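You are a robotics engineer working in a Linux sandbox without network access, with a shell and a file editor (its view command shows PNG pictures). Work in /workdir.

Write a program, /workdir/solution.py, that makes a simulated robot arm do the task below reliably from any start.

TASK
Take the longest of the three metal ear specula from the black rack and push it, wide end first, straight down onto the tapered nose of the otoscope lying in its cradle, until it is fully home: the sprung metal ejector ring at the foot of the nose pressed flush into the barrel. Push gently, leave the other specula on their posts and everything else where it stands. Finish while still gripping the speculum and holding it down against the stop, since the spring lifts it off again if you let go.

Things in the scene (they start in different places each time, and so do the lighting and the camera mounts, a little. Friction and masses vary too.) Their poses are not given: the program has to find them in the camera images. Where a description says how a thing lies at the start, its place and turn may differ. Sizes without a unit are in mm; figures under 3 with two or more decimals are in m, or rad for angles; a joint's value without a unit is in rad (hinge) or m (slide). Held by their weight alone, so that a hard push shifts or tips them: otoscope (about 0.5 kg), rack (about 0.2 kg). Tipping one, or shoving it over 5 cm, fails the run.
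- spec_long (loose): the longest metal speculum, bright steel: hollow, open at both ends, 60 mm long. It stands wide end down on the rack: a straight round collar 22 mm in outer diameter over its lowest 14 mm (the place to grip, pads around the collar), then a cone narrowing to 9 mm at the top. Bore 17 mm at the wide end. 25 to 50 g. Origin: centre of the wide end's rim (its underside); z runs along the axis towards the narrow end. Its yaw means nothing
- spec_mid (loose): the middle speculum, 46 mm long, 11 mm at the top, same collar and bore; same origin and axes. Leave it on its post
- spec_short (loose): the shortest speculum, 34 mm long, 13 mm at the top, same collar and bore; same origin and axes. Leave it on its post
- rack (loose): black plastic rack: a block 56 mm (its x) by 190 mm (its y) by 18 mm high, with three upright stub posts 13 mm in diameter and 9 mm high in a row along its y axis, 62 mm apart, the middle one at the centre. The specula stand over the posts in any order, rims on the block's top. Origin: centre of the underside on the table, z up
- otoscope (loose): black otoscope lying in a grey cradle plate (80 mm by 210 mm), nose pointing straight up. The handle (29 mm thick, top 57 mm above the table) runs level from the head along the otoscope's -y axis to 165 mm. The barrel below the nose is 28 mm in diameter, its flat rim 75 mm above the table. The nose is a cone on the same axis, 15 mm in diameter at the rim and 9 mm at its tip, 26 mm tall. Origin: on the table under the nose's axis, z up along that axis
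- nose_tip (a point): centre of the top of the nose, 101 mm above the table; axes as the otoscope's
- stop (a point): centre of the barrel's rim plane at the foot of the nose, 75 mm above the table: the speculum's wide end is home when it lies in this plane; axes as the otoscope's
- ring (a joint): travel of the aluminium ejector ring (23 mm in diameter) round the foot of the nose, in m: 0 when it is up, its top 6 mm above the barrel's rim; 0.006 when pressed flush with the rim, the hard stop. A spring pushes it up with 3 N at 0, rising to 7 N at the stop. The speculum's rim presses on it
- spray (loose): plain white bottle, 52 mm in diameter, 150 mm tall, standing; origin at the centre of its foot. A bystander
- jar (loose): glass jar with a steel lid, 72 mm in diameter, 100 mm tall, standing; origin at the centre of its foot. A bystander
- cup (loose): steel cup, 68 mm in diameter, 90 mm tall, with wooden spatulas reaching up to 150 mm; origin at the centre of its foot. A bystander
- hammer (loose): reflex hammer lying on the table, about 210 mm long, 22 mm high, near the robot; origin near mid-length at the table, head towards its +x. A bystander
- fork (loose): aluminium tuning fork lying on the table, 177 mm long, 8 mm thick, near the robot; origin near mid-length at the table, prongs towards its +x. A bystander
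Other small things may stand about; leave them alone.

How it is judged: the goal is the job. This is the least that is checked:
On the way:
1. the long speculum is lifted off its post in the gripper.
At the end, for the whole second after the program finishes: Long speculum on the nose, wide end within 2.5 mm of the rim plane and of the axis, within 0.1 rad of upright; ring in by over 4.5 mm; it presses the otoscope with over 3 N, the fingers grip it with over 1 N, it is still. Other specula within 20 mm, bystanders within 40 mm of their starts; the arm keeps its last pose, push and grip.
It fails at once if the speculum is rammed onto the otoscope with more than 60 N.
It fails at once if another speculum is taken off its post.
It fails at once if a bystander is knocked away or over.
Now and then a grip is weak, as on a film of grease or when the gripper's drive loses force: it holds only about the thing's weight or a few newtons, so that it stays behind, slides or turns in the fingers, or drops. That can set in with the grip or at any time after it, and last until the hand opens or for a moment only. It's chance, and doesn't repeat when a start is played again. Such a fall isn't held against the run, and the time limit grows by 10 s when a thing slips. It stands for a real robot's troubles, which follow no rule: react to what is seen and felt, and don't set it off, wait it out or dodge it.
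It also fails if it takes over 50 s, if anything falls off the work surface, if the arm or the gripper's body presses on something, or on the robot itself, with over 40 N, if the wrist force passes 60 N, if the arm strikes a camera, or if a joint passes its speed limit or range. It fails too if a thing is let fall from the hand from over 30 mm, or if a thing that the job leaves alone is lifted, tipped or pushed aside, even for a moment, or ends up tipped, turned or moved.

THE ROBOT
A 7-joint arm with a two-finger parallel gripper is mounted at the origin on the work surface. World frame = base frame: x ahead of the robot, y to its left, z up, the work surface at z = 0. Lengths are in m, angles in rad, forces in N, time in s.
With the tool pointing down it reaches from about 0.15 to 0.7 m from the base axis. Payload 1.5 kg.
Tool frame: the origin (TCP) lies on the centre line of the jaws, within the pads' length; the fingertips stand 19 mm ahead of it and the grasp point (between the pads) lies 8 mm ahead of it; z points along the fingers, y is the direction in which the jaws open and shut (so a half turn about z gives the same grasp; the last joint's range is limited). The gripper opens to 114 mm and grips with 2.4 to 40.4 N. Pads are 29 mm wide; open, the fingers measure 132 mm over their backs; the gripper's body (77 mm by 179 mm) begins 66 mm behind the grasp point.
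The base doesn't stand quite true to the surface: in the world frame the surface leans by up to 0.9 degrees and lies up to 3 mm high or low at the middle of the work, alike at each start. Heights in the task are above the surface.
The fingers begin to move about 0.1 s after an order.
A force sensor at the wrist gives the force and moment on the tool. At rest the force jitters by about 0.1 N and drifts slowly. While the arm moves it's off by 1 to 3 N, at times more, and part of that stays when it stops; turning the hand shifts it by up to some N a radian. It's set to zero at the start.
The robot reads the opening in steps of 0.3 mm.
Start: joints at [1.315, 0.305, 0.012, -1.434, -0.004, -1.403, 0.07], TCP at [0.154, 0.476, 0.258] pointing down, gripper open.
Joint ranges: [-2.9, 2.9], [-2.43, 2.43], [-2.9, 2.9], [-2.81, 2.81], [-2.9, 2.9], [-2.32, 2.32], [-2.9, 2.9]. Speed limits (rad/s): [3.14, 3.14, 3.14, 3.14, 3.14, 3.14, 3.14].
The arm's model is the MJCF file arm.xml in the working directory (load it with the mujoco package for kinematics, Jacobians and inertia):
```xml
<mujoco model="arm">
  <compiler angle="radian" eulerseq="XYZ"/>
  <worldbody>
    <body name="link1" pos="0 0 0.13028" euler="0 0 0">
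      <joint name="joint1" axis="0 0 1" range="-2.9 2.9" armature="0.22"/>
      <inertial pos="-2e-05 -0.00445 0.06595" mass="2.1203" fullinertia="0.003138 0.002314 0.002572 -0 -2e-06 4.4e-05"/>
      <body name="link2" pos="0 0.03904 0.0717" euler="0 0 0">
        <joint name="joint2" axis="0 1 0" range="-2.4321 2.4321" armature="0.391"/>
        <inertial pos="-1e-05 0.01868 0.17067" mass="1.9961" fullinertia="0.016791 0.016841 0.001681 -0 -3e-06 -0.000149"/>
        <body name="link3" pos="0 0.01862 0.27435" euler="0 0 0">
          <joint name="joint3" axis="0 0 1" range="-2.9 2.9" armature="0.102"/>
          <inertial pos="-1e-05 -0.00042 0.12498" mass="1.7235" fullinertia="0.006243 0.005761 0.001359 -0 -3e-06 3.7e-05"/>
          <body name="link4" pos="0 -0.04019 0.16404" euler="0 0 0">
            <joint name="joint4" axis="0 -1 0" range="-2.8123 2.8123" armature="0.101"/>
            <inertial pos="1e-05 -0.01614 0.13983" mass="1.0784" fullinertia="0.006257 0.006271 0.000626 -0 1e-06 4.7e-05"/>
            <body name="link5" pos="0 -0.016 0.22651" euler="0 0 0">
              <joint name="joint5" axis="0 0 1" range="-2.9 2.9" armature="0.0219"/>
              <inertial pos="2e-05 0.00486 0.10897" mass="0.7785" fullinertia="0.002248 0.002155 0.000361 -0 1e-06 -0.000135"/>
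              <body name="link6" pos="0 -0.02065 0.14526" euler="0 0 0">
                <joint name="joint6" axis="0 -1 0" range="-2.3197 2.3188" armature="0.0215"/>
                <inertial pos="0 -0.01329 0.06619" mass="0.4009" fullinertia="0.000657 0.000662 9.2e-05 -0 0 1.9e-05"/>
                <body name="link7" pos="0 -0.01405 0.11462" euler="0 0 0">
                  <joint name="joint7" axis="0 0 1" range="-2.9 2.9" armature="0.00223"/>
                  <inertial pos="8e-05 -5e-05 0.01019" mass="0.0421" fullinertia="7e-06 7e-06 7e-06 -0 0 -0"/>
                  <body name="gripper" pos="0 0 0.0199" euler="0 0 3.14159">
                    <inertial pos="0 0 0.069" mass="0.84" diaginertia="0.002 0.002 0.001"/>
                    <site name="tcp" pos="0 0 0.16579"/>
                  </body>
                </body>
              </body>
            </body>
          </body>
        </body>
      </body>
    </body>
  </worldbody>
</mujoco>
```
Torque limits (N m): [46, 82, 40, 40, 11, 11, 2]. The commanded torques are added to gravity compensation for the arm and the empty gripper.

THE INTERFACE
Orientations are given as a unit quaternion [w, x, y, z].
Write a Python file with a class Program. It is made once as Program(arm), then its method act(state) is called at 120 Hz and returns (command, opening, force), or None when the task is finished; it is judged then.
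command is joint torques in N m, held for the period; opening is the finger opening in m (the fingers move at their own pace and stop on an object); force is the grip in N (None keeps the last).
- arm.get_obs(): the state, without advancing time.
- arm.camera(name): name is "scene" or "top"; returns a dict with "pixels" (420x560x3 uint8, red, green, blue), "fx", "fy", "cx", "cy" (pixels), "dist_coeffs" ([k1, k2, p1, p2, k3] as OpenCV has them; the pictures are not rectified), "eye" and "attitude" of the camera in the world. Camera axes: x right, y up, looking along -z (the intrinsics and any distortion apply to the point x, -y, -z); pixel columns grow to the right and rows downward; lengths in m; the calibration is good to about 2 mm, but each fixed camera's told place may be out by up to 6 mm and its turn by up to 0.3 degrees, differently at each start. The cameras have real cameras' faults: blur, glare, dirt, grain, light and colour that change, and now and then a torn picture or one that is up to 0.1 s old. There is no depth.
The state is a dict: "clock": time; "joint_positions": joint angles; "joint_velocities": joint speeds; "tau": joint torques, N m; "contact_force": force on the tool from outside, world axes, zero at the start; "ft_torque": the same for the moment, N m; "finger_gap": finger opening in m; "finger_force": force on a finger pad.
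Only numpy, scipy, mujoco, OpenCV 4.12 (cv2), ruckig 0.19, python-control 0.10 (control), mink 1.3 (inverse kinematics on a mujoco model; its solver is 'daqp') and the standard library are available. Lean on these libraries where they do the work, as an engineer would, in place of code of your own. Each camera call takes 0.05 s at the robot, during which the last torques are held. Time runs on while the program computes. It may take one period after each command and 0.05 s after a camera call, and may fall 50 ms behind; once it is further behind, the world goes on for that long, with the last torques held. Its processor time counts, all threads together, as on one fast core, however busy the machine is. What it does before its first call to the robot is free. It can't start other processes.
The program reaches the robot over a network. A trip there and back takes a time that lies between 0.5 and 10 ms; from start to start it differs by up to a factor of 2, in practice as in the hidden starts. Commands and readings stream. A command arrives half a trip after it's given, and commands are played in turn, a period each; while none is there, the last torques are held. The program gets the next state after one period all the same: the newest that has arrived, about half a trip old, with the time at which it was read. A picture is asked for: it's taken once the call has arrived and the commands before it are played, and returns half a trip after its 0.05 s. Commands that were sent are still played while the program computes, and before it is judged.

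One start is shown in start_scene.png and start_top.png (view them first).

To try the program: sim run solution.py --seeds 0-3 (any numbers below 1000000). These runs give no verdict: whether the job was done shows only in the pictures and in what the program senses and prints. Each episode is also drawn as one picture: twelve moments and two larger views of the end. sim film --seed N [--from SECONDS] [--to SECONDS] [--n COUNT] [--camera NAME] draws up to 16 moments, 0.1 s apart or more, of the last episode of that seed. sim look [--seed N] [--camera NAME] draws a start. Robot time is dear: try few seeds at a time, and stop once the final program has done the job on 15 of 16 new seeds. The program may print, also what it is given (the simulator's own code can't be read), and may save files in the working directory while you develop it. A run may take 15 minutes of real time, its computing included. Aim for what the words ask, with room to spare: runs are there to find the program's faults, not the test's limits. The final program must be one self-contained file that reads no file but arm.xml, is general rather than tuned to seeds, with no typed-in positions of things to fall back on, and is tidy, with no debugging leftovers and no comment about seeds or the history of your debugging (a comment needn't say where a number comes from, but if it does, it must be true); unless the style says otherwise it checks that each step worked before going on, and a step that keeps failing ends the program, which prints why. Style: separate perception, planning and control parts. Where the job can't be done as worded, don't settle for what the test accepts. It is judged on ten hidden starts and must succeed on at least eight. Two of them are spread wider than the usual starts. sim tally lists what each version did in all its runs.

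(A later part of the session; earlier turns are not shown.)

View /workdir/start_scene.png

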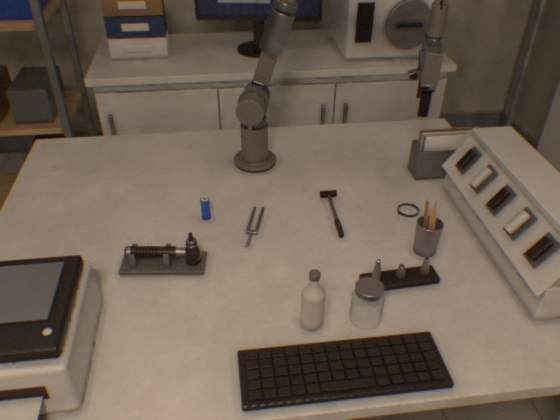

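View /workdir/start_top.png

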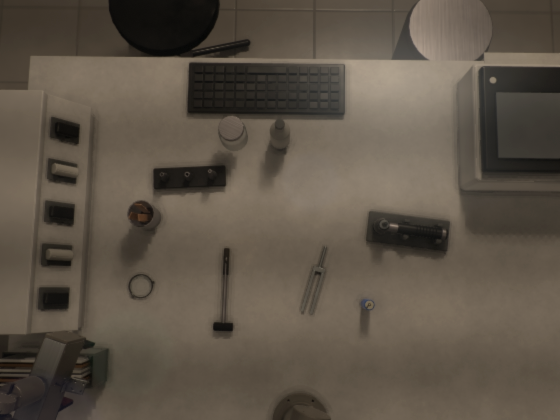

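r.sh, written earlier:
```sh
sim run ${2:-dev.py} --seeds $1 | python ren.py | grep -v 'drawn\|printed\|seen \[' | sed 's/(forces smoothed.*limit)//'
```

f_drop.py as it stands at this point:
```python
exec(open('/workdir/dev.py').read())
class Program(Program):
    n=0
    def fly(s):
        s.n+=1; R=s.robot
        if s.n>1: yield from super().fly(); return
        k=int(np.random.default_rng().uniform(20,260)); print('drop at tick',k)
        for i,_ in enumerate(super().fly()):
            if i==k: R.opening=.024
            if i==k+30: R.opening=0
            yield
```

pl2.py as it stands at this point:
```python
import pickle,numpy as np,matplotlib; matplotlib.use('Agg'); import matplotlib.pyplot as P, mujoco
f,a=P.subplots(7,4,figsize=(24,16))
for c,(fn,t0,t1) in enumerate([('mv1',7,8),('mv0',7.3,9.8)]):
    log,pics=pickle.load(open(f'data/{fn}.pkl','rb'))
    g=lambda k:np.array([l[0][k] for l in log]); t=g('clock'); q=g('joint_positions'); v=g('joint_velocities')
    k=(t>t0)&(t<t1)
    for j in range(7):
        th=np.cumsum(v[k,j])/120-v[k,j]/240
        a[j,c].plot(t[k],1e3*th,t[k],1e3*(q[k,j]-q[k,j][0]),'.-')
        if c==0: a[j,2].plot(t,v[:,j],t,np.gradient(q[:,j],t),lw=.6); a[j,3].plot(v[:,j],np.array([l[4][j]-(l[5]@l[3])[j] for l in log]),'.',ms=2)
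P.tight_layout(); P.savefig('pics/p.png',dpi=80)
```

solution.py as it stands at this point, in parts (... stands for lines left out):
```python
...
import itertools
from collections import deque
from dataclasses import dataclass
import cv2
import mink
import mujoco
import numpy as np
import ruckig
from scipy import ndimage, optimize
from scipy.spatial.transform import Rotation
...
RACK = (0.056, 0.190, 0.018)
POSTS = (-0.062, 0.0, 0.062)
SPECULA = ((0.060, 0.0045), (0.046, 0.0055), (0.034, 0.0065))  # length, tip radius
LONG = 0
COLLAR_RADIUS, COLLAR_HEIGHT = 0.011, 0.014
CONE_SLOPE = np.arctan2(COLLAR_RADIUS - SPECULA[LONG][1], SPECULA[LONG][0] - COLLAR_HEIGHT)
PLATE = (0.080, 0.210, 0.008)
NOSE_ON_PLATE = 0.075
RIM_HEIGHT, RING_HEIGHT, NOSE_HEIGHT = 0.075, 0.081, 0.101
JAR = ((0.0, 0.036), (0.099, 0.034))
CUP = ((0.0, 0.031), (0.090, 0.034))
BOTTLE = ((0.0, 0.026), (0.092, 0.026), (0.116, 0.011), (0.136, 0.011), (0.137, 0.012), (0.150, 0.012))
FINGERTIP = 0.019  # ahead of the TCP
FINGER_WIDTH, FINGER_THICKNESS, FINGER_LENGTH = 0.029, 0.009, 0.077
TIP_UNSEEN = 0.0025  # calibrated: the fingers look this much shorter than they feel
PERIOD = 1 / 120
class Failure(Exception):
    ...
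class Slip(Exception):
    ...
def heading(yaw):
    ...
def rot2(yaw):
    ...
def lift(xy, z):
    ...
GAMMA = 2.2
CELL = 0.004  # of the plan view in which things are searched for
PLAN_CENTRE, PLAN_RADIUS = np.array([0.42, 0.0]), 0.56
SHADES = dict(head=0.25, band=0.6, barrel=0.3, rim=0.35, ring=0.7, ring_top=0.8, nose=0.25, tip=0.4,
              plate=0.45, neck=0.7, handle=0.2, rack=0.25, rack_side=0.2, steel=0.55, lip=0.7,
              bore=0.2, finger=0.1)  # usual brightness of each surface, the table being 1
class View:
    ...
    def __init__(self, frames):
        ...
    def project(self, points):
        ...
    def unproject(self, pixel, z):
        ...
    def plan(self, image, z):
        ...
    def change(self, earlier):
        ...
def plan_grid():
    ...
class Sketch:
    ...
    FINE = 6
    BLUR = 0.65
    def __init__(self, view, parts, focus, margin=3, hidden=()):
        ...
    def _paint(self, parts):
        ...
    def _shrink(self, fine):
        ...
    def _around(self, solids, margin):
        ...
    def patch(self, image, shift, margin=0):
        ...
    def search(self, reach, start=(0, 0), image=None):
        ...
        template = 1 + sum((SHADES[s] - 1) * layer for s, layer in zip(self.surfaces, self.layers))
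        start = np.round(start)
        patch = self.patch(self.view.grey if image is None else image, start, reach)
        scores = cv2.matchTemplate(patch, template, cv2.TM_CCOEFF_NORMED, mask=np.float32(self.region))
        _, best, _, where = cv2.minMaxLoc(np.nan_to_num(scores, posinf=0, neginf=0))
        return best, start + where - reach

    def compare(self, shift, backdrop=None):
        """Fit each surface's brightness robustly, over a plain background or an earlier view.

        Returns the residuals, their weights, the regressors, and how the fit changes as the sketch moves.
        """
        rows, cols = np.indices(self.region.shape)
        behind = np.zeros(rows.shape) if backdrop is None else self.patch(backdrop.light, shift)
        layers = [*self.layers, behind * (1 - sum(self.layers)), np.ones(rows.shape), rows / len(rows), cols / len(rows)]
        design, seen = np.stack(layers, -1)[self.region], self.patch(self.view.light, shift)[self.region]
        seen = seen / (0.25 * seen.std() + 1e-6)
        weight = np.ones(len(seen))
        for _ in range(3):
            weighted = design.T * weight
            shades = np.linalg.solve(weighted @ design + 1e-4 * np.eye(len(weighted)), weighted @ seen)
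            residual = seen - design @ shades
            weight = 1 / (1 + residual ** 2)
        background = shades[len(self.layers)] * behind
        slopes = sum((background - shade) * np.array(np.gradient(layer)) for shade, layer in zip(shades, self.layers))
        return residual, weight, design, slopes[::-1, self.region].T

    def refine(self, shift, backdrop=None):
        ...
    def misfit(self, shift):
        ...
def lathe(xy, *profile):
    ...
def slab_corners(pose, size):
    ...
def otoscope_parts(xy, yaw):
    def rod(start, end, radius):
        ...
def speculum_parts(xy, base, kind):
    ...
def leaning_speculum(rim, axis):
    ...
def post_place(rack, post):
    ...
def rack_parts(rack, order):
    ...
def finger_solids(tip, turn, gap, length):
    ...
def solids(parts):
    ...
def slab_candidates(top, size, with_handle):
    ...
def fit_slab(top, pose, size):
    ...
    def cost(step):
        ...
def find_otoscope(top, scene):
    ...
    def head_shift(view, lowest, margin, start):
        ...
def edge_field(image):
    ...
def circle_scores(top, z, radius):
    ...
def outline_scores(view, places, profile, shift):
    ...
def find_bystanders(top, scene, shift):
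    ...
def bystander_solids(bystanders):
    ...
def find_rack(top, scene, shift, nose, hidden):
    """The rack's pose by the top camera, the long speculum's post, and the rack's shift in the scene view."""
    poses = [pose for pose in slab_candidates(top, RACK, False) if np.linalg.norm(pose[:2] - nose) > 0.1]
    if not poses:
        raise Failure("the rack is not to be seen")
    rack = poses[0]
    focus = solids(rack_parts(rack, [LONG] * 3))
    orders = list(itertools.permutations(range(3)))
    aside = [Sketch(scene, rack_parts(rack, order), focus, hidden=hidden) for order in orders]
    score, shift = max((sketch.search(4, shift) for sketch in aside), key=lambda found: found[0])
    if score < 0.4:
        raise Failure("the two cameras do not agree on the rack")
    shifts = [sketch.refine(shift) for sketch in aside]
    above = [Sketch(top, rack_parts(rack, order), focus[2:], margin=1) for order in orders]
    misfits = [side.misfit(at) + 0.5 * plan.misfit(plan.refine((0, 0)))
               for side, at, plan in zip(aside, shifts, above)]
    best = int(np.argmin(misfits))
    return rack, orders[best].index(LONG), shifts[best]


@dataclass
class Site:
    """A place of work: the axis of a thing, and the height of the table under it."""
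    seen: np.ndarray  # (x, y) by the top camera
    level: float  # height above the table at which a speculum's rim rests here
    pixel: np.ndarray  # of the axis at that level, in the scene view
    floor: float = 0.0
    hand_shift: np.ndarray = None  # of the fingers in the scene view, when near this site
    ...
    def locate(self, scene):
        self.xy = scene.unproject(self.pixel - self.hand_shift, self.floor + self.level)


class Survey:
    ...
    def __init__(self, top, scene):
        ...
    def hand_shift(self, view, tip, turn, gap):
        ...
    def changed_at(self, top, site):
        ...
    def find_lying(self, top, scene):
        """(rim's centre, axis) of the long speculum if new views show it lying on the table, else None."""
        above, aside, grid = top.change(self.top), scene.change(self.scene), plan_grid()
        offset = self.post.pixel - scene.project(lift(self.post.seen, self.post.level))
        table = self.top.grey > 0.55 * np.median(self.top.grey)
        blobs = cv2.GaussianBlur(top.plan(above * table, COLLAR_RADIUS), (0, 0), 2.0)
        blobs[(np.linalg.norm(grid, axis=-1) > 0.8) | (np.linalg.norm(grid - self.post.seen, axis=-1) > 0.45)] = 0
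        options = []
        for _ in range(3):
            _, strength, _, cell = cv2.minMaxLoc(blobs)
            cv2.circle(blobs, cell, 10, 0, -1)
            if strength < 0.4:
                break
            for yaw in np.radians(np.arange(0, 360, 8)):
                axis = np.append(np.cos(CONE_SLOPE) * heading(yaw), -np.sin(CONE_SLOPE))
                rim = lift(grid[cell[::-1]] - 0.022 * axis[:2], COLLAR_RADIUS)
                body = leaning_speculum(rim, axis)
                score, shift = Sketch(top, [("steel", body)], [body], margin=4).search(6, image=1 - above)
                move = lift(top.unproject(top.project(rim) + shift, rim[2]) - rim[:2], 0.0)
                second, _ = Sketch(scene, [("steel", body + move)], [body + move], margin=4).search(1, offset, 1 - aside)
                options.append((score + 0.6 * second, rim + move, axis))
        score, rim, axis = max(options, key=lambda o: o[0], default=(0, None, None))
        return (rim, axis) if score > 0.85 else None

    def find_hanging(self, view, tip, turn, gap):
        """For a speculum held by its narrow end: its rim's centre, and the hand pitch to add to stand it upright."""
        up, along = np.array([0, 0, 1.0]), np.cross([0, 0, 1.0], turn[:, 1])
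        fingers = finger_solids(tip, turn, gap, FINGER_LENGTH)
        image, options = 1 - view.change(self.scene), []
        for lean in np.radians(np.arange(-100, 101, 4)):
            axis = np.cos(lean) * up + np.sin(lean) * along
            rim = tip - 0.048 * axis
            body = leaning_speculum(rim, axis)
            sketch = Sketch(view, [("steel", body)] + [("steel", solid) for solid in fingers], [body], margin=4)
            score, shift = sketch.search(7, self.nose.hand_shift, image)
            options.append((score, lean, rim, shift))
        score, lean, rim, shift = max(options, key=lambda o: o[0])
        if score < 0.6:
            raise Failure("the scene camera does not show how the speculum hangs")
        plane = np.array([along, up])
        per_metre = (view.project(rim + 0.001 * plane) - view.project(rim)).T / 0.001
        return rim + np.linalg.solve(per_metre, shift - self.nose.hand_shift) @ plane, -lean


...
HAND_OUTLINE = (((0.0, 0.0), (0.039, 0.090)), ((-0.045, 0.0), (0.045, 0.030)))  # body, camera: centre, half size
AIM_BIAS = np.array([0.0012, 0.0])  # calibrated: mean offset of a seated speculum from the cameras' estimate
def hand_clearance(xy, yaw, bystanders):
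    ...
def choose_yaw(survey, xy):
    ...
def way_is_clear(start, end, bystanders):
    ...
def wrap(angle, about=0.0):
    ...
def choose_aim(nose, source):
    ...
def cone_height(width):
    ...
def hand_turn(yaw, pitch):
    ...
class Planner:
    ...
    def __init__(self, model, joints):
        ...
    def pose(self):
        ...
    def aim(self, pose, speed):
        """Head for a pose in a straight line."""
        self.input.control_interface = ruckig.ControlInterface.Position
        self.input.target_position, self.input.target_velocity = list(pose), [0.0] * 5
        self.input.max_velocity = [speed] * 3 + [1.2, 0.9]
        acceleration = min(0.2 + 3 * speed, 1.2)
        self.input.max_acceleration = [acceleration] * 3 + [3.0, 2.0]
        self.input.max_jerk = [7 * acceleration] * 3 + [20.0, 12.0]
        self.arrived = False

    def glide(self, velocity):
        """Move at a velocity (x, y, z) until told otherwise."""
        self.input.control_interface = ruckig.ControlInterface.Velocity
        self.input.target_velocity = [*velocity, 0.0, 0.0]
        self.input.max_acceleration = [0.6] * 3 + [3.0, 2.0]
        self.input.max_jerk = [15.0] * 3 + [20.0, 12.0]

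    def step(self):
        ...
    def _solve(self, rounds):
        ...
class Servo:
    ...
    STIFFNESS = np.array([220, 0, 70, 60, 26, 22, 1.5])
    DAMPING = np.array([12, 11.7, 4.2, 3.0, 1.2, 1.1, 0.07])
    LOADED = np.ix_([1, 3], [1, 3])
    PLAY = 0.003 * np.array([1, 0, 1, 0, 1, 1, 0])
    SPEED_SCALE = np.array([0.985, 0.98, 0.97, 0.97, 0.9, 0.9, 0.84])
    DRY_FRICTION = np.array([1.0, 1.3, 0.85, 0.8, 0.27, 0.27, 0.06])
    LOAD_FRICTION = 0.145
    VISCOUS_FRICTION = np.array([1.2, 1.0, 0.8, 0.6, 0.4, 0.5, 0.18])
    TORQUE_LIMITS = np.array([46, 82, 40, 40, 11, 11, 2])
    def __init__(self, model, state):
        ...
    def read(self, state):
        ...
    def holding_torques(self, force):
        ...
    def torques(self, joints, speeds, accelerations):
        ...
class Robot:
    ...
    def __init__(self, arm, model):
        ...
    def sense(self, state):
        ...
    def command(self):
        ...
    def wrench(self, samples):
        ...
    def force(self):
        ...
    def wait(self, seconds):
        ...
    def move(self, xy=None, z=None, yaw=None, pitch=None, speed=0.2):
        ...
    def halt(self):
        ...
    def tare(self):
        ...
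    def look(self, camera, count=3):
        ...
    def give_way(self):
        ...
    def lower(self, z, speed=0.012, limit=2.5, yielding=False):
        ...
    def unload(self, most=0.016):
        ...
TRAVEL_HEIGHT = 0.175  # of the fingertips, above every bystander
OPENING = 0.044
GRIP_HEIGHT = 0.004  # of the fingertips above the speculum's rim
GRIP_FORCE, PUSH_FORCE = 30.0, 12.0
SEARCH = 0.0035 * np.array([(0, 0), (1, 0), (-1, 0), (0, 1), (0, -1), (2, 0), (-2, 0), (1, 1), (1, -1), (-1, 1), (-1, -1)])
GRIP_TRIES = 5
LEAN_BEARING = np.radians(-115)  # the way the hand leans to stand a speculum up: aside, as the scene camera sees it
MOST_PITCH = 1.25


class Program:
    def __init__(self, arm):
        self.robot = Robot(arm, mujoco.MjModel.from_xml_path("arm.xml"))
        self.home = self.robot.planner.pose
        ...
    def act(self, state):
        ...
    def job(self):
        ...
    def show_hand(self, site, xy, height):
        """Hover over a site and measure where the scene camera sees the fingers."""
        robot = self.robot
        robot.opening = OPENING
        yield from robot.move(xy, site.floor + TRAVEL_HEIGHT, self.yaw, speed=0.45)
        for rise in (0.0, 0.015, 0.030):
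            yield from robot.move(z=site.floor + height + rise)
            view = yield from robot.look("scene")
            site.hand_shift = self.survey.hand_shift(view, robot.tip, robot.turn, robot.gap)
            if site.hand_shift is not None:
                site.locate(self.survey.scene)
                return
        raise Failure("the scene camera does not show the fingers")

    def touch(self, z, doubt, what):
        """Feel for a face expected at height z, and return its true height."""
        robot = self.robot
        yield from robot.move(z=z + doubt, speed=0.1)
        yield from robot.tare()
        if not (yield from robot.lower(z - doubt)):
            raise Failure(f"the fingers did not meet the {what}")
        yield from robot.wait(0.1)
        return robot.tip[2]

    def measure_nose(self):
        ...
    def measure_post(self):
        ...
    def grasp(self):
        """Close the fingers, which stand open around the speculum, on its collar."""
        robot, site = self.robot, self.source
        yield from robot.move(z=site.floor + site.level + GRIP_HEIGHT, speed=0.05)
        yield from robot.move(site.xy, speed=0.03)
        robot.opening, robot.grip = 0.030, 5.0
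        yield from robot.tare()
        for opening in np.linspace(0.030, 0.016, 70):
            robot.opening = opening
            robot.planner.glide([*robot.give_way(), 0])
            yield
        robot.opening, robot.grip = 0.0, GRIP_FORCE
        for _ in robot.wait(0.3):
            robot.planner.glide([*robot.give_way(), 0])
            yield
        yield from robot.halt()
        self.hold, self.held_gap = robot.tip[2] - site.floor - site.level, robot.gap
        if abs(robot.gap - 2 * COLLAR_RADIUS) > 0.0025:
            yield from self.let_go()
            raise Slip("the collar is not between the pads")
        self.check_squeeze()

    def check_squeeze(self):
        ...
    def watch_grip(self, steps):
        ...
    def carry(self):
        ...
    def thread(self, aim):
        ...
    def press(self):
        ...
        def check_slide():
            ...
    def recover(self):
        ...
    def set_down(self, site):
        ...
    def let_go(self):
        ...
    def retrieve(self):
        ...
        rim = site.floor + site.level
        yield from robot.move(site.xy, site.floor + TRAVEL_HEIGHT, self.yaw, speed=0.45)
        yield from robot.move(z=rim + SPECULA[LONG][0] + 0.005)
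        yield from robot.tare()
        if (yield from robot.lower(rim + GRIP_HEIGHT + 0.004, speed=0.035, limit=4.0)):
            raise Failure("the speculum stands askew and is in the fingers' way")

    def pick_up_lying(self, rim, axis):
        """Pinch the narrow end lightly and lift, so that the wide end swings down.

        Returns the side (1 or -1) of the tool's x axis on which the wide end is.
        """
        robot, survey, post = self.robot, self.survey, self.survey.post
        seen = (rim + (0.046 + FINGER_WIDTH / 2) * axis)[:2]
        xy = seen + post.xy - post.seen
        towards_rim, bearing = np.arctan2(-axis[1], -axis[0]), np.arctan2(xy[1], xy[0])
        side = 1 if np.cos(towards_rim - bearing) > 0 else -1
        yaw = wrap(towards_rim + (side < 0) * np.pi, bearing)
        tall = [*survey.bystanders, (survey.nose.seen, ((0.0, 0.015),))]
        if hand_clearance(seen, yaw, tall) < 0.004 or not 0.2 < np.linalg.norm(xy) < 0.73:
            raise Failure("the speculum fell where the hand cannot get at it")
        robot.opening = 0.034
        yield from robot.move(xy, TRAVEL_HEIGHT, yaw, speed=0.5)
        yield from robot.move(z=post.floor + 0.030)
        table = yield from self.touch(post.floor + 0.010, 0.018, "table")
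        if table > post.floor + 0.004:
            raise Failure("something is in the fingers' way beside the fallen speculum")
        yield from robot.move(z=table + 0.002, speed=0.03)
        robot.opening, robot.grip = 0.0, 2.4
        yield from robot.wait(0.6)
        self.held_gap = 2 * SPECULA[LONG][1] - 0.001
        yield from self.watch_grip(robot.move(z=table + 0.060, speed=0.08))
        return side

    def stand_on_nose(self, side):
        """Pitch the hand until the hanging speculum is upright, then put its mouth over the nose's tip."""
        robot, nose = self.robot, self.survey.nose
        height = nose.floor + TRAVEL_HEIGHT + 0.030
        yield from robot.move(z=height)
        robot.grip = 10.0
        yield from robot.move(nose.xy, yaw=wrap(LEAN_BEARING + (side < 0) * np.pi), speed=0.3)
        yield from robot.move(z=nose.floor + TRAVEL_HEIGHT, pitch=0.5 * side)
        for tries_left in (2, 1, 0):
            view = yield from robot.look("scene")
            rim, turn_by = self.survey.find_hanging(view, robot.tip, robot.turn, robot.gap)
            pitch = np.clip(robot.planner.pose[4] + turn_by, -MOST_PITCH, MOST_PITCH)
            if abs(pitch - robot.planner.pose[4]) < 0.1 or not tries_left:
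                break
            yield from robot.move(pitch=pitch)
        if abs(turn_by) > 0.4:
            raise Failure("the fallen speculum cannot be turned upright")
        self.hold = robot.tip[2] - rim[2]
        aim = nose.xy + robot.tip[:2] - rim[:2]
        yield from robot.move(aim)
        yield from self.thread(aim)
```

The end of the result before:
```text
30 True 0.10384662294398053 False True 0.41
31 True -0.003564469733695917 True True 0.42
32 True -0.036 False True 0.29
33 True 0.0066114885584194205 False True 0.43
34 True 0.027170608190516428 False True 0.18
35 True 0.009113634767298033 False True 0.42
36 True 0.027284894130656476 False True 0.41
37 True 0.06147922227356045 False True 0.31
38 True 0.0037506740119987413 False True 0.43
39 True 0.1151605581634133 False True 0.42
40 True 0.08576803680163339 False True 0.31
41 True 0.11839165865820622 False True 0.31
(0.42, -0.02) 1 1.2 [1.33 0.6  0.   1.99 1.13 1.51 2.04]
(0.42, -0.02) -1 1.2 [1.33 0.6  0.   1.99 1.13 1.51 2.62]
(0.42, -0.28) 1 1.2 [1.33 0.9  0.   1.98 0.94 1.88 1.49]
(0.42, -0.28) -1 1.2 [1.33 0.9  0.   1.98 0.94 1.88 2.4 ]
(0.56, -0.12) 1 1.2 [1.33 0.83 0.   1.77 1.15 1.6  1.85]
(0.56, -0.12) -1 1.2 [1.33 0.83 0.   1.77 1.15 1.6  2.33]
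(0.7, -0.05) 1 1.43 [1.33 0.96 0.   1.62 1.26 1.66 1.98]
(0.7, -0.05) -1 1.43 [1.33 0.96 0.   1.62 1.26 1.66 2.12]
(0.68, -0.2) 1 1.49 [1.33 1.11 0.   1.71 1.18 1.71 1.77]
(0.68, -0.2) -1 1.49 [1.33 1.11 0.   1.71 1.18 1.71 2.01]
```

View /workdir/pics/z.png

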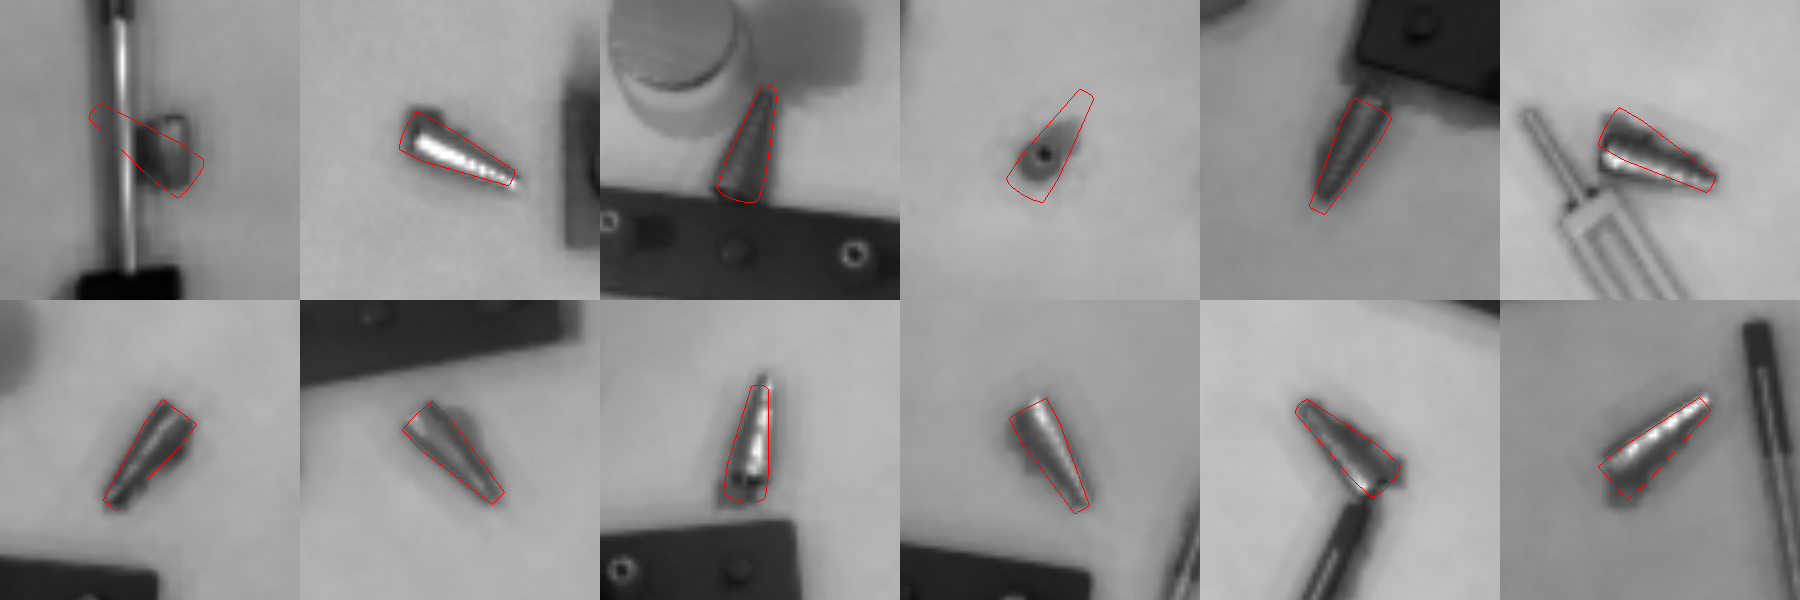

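```bash
cd /workdir; python - <<'E'
s=open('solution.py').read()
s=s.replace('''        yield from robot.move(z=post.floor + 0.030)
        table = yield from self.touch(post.floor + 0.010, 0.018, "table")
        if table > post.floor + 0.004:
            raise Failure("something is in the fingers' way beside the fallen speculum")
''','''        yield from robot.move(z=post.floor + 0.070)
        yield from self.descend(post.floor + 0.008)
        table = yield from self.touch(post.floor, 0.006, "table")
''')
i=s.index("        yield from robot.tare()\n        if (yield from robot.lower(rim + GRIP"); j=s.index("    def pick_up_lying")
s=s[:i]+'''        yield from self.descend(rim + GRIP_HEIGHT + 0.004)

    def descend(self, z):
        """Lower the open fingers around a speculum that may not be quite where it is thought to be."""
        yield from self.robot.tare()
        if (yield from self.robot.lower(z, speed=0.035, limit=4.0)):
            raise Failure("something is in the fingers' way at the fallen speculum")

'''+s[j:]
open('solution.py','w').write(s)
E
cat > f_drop.py <<'E'
exec(open('/workdir/dev.py').read())
_fh=Survey.find_hanging
def fh(s,v,tip,turn,gap):
    r=_fh(s,v,tip,turn,gap); print('hang',((r[0]-tip)*1e3).round(1),round(r[1],2),'pitch',round(float(np.arcsin(-turn[2,0])),2),round(gap*1e3,1)); return r
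Survey.find_hanging=fh
class Program(Program):
    n=0
    def carry(s):
        s.n+=1; R=s.robot
        if s.n>1: yield from super().carry(); return
        k=int(np.random.default_rng().uniform(80,250)); print('drop at tick',k)
        for i,_ in enumerate(super().carry()):
            if i==k: R.opening=.024
            if i==k+30: R.opening=0
            yield
E
bash r.sh 36-39 f_drop.py
```

```text
seed 36: ran (38.68 s, 1.64 s of it while the program computed)
  peaks : {'wrist_N': 3.99, 'joint_speed': 0.44}
    drop at tick 131
    Gripping again: the speculum slid down in the fingers.
    hang [-23.5 -50.8 -21. ] 1.26 pitch 0.5 11.1
    hang [-20.8 -44.1 -15.1] 1.47 pitch 1.25 11.1
    Giving up: the fallen speculum cannot be turned upright.
    yaw -0.35 clear 0.056 end [-1.1 -1.7 99.4] F [1.3 1.9 1. ] gap 11.1
seed 37: ran (22.83 s, 1.28 s of it while the program computed)
  peaks : {'wrist_N': 2.32, 'joint_speed': 0.44}
    drop at tick 87
    Gripping again: the speculum slid down in the fingers.
    Giving up: the speculum fell where the hand cannot get at it.
    yaw -0.34 clear 0.053 end [-324.9  615.   160.2] F [-2.4 -1.2 -0.3] gap 43.9
seed 38: ran (27.52 s, 1.2 s of it while the program computed)
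  peaks : {'wrist_N': 11.17, 'joint_speed': 0.55}
    drop at tick 150
    Gripping again: the speculum slid down in the fingers.
    Giving up: something is in the fingers' way at the fallen speculum.
    yaw -0.12 clear 0.048 end [140.5 242.7 -38.2] F [-0.7 -0.6  4.5] gap 33.9
seed 39: stopped at 50.00 s: out of time (50.0 s, 1.65 s of it while the program computed)
  peaks : {'wrist_N': 4.04, 'joint_speed': 0.41}
    drop at tick 135
    Gripping again: the speculum slid down in the fingers.
    hang [ -4.1  -8.9 -52.9] 0.14 pitch 0.5 10.3
    hang [  0.5   1.  -53.3] -0.14 pitch 0.64 10.3
    hang [ -3.3  -7.1 -51.2] -0.0 pitch 0.5 10.3
4 run
```

```bash
cd /workdir; sim film --seed 36 --from 26 --to 38 --n 12; sim film --seed 39 --from 26 --to 50 --n 16; ls -t pics | head -8; python - <<'E'
from solution import *
import pickle
log,pics,S=pickle.load(open('data/run36.pkl','rb')); T=[]
for k in range(26,len(pics),3):
    v=View([p[2] for p in pics[k:k+3]]); c=v.project([*S['nose']['xy'],.17]).astype(int); T.append(cv2.resize(v.grey[c[1]-50:c[1]+50,c[0]-50:c[0]+50],None,fx=5,fy=5,interpolation=cv2.INTER_CUBIC))
cv2.imwrite('pics/z.png',(np.hstack(T)*150).clip(0,255).astype(np.uint8))
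E
```

View /workdir/pics/z.png

```text
picture: /workdir/pics/part_0_36.png
picture: /workdir/pics/part_1_39.png
part_1_39.png
part_0_36.png
film_82_39.png
film_82_38.png
film_82_37.png
film_82_36.png
z.png
film_78_41.png
```

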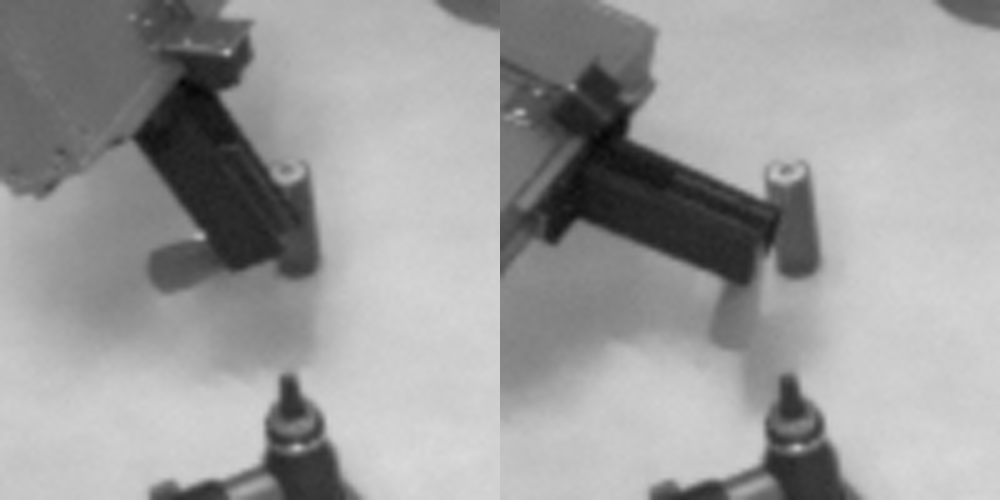

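View /workdir/pics/part_1_39.png

```bash
cd /workdir; python - <<'E'
import pickle
log,pics,S=pickle.load(open('data/run36.pkl','rb')); p=None
for l in log:
    if l['ph']!=p and l['t']>15: p=l['ph']; print(round(l['t'],1),p,l['tip'].round(3))
E
```

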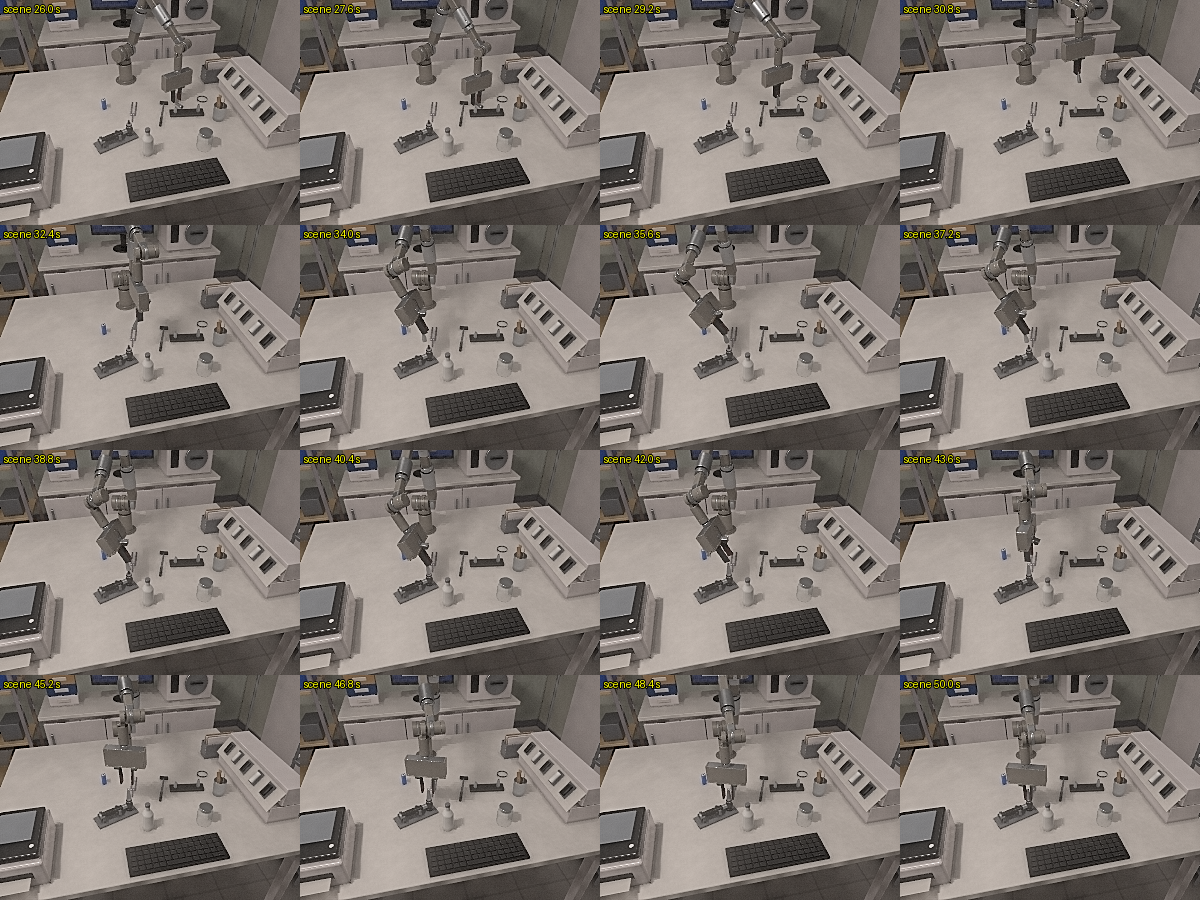

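```text
15.0 grasp [0.487 0.264 0.021]
15.7 grasp/halt [0.487 0.264 0.021]
15.7 watch_grip [0.487 0.264 0.021]
17.2 recover/halt [0.488 0.256 0.116]
17.6 recover/wait [0.489 0.204 0.116]
17.9 recover/retrieve/move [0.488 0.207 0.116]
20.6 recover/retrieve/look/wait [0.151 0.475 0.235]
21.6 recover/retrieve/pick_up_lying/move [0.151 0.476 0.235]
24.9 recover/retrieve/pick_up_lying/descend/tare/wait [0.388 0.176 0.07 ]
25.2 recover/retrieve/pick_up_lying/descend/lower [0.388 0.175 0.07 ]
27.0 recover/retrieve/pick_up_lying/descend/lower/halt [0.388 0.174 0.007]
27.1 recover/retrieve/pick_up_lying/touch/move [0.389 0.175 0.005]
27.2 recover/retrieve/pick_up_lying/touch/tare/wait [0.389 0.175 0.005]
27.5 recover/retrieve/pick_up_lying/touch/lower [0.389 0.175 0.005]
28.0 recover/retrieve/pick_up_lying/touch/lower/halt [0.389 0.175 0.001]
28.0 recover/retrieve/pick_up_lying/touch/wait [0.389 0.175 0.001]
28.1 recover/retrieve/pick_up_lying/move [0.389 0.175 0.001]
28.5 recover/retrieve/pick_up_lying/wait [0.389 0.175 0.001]
29.1 recover/retrieve/pick_up_lying/watch_grip [0.389 0.175 0.002]
30.1 recover/retrieve/watch_grip [0.388 0.174 0.06 ]
37.0  [ 0.517 -0.171  0.174]
```

```bash
cd /workdir; cp data/run36.pkl data/hang36.pkl; python - <<'E'
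s=open('solution.py').read()
s=s.replace('''    def compare(self''','''    def trace(self, edges, reach, start):
        """The most outline of the sketch that lies along an edge field, in pixels, and its whole-pixel shift."""
        down, right = np.gradient(sum(self.layers))
        outline = (down + 1j * right) ** 2 / (np.hypot(down, right) + 1e-6) * self.region
        start = np.round(start)
        scores = sum(cv2.matchTemplate(self.patch(np.float32(part(edges)), start, reach), np.float32(part(outline)), cv2.TM_CCORR)
                     for part in (np.real, np.imag))
        _, best, _, where = cv2.minMaxLoc(scores)
        return best, start + where - reach

    def compare(self''')
s=s.replace('''        image, options = 1 - view.change(self.scene), []
''','''        edges, options = edge_field(np.log((view.grey + 0.1) / (self.scene.grey + 0.1))), []
''').replace('''            rim = tip - 0.048 * axis
            body = leaning_speculum(rim, axis)
            sketch = Sketch(view, [("steel", body)] + [("steel", solid) for solid in fingers], [body], margin=4)
            score, shift = sketch.search(7, self.nose.hand_shift, image)
''','''            rim = pinch - 0.046 * axis
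            body = leaning_speculum(rim, axis)
            sketch = Sketch(view, [("steel", body)], [body], hidden=fingers)
            score, shift = sketch.trace(edges, 4, self.nose.hand_shift)
''').replace('''if score < 0.6:
            raise Failure("the scene camera does not show how''','''if score < 14:
            raise Failure("the scene camera does not show how''').replace("def find_hanging(self, view, tip, turn, gap):","def find_hanging(self, view, tip, turn, gap, side):").replace('''        fingers = finger_solids(tip, turn, gap, FINGER_LENGTH)
''','''        fingers = finger_solids(tip, turn, gap, FINGER_LENGTH)
        pinch = tip + turn @ [side * 0.011, 0, -0.002]
''').replace("robot.turn, robot.gap)\n            pitch","robot.turn, robot.gap, side)\n            pitch").replace("np.arange(-100, 101, 4)","np.arange(-72, 73, 4)")
s=s.replace('"""For a speculum held by its narrow end: its rim\'s centre, and the hand pitch to add to stand it upright."""','"""For a speculum pinched at one side of the pads: its rim\'s centre, and the pitch to add to stand it upright."""')
s=s.replace("MOST_PITCH = 1.25","MOST_PITCH = 1.45").replace("pitch=0.5 * side","pitch=0.8 * side").replace("[1.2, 0.9]","[1.6, 1.2]").replace("[3.0, 2.0]","[4.0, 3.0]").replace("[20.0, 12.0]","[25.0, 20.0]").replace("< 0.1 or not tries_left","< 0.13 or not tries_left").replace("speed=0.035, limit=4.0","speed=0.045, limit=4.0").replace("self.descend(post.floor + 0.008)","self.descend(post.floor + 0.012)").replace("self.descend(rim + GRIP_HEIGHT + 0.004)","self.descend(rim + GRIP_HEIGHT + 0.006)")
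s=s.replace("post.floor + 0.070","post.floor + 0.068")
open('solution.py','w').write(s)
t=open('f_drop.py').read().replace("turn,gap)","turn,gap,side)")
open('f_drop.py','w').write(t)
E
cat > t10.py <<'E'
exec(open('solution.py').read().replace("        if score < 14:","        print('score',score)\n        if score < 14:"))
import pickle,sys
m=mujoco.MjModel.from_xml_path('arm.xml'); T=[]
for fn in sys.argv[1:]:
    log,pics,S=pickle.load(open(f'data/{fn}.pkl','rb')); V=lambda a,b:View([p[2] for p in pics[a:b]])
    sv=Survey(V(0,5),V(5,10)); sv.nose.hand_shift=S['nose']['hand_shift']
    for k in range(26,len(pics),3):
        v=V(k,k+3); st=pics[k+2][1]; tip,turn=Servo(m,st).read(st); side=1 if turn[2,0]<0 else -1
        try: rim,tb=sv.find_hanging(v,tip,turn,st['finger_gap'],side)
        except Failure: rim,tb=tip,0
        al=np.cross([0,0,1.],turn[:,1]); ax=np.cos(tb)*np.array([0,0,1])-np.sin(tb)*al
        im=cv2.cvtColor(cv2.resize((v.grey*150).clip(0,255).astype(np.uint8),None,fx=5,fy=5,interpolation=cv2.INTER_CUBIC),cv2.COLOR_GRAY2BGR)
        u=(v.project(leaning_speculum(rim,ax))+sv.nose.hand_shift+.5)*5; cv2.polylines(im,[cv2.convexHull(u.astype(np.int32))],True,(0,0,255)); c=u.mean(0).astype(int); T.append(im[c[1]-150:c[1]+150,c[0]-150:c[0]+150])
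while len(T)%6: T.append(T[0]*0)
cv2.imwrite('pics/z.png',np.vstack([np.hstack(T[i:i+6]) for i in range(0,len(T),6)]))
E
bash r.sh 40-43 f_drop.py; python t10.py hang36 run40 run41 run42 run43
```

View /workdir/pics/z.png

```text
seed 40: ran (23.86 s, 1.3 s of it while the program computed)
  peaks : {'wrist_N': 2.34, 'joint_speed': 0.49}
    drop at tick 204
    Gripping again: the speculum slid down in the fingers.
    Giving up: the speculum fell where the hand cannot get at it.
    yaw -0.22 clear 0.046 end [-419.5  605.1  161.1] F [-0.4 -0.2  0. ] gap 43.9
seed 41: ran (49.32 s, 1.39 s of it while the program computed)
  peaks : {'wrist_N': 13.58, 'joint_speed': 0.54}
    drop at tick 129
    Gripping again: the speculum slid down in the fingers.
    hang [  4.1   8.6 -48.2] -0.42 pitch 0.8 11.1
    hang [ -5.7 -12.  -45.5] -0.0 pitch 0.38 11.1
    The long speculum is home and held against the stop.
    yaw 0.43 clear 0.029 end [ 0.2 -0.3  3.9] F [-0.5  0.3 11.5] gap 20.8
seed 42: ran (22.26 s, 1.08 s of it while the program computed)
  peaks : {'wrist_N': 3.06, 'joint_speed': 0.49}
    drop at tick 95
    Gripping again: the speculum slid down in the fingers.
    Giving up: the speculum fell and is not to be seen.
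    yaw -0.27 clear 0.1 end [-273.2  694.   159.3] F [0.7 0.9 0.3] gap 43.9
seed 43: ran (24.14 s, 0.93 s of it while the program computed)
  peaks : {'wrist_N': 13.5, 'joint_speed': 0.54}
    drop at tick 235
    Gripping again: the speculum slid down in the fingers.
    The long speculum is home and held against the stop.
    yaw -0.09 clear 0.148 end [-0.1  0.   3.3] F [-1.2  0.2 12.3] gap 21.1
4 run
score 25.33191680908203
score 26.174213409423828
score 36.336463928222656
score 28.407424926757812
```

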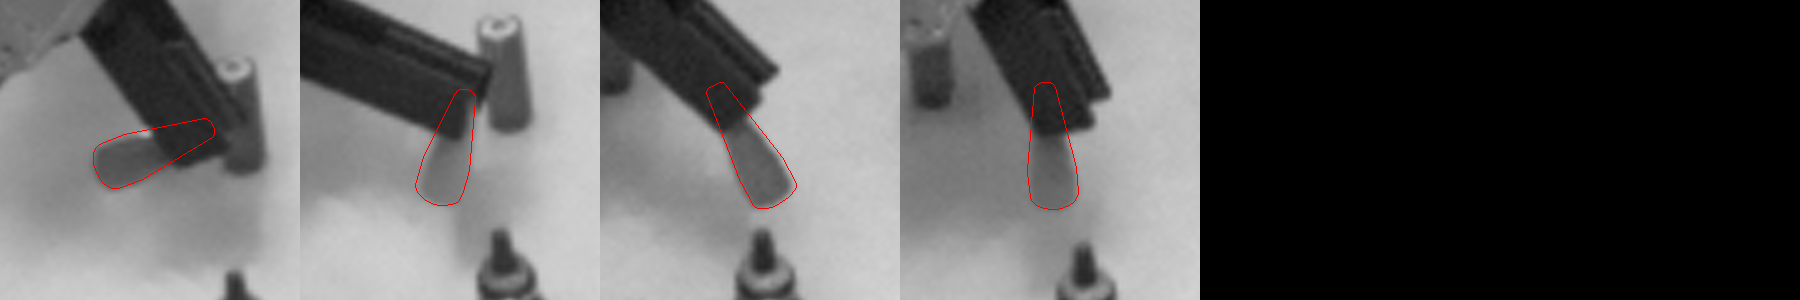

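```bash
cd /workdir; cat > t11.py <<'E'
exec(open('solution.py').read().replace("        return (rim, axis) if score","        print('score',score)\n        return (rim, axis) if score"))
import pickle,sys
rows=[]
for s in sys.argv[1:]:
    log,pics,S=pickle.load(open(f'data/{s}.pkl','rb')); V=lambda a,b:View([p[2] for p in pics[a:b]])
    sv=Survey(V(0,5),V(5,10)); t,c=V(16,21),V(21,26); r=sv.find_lying(t,c)
    a=(t.grey*130).clip(0,255).astype(np.uint8)
    if r: cv2.polylines(a,[cv2.convexHull(t.project(leaning_speculum(*r)).astype(np.int32))],True,255)
    rows.append(np.vstack([a[100:300,130:430],255*t.change(sv.top)[100:300,130:430],c.grey[150:350,170:470]*130]))
cv2.imwrite('pics/z.png',cv2.resize(np.hstack(rows).clip(0,255).astype(np.uint8),None,fx=1.5,fy=1.5))
E
python t11.py run37 run38 run40 run42; python t11.py drop{30..41} 2>&1 | tr '\n' ' '; python t11.py run37 run38 run40 run42 >/dev/null
```

View /workdir/pics/z.png

```text
score 1.1622135281562804
score 0.8767368793487549
score 1.2569464206695558
score 0
score 0.9855295181274414 score 1.1308467030525207 score 1.1328628778457641 score 1.1916521072387696 score 0.9528436303138732 score 0.9171029567718505 score 1.2350193142890928 score 1.1557671546936035 score 1.1186907887458801 score 1.227786159515381 score 1.190207302570343 score 1.153516662120819
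```

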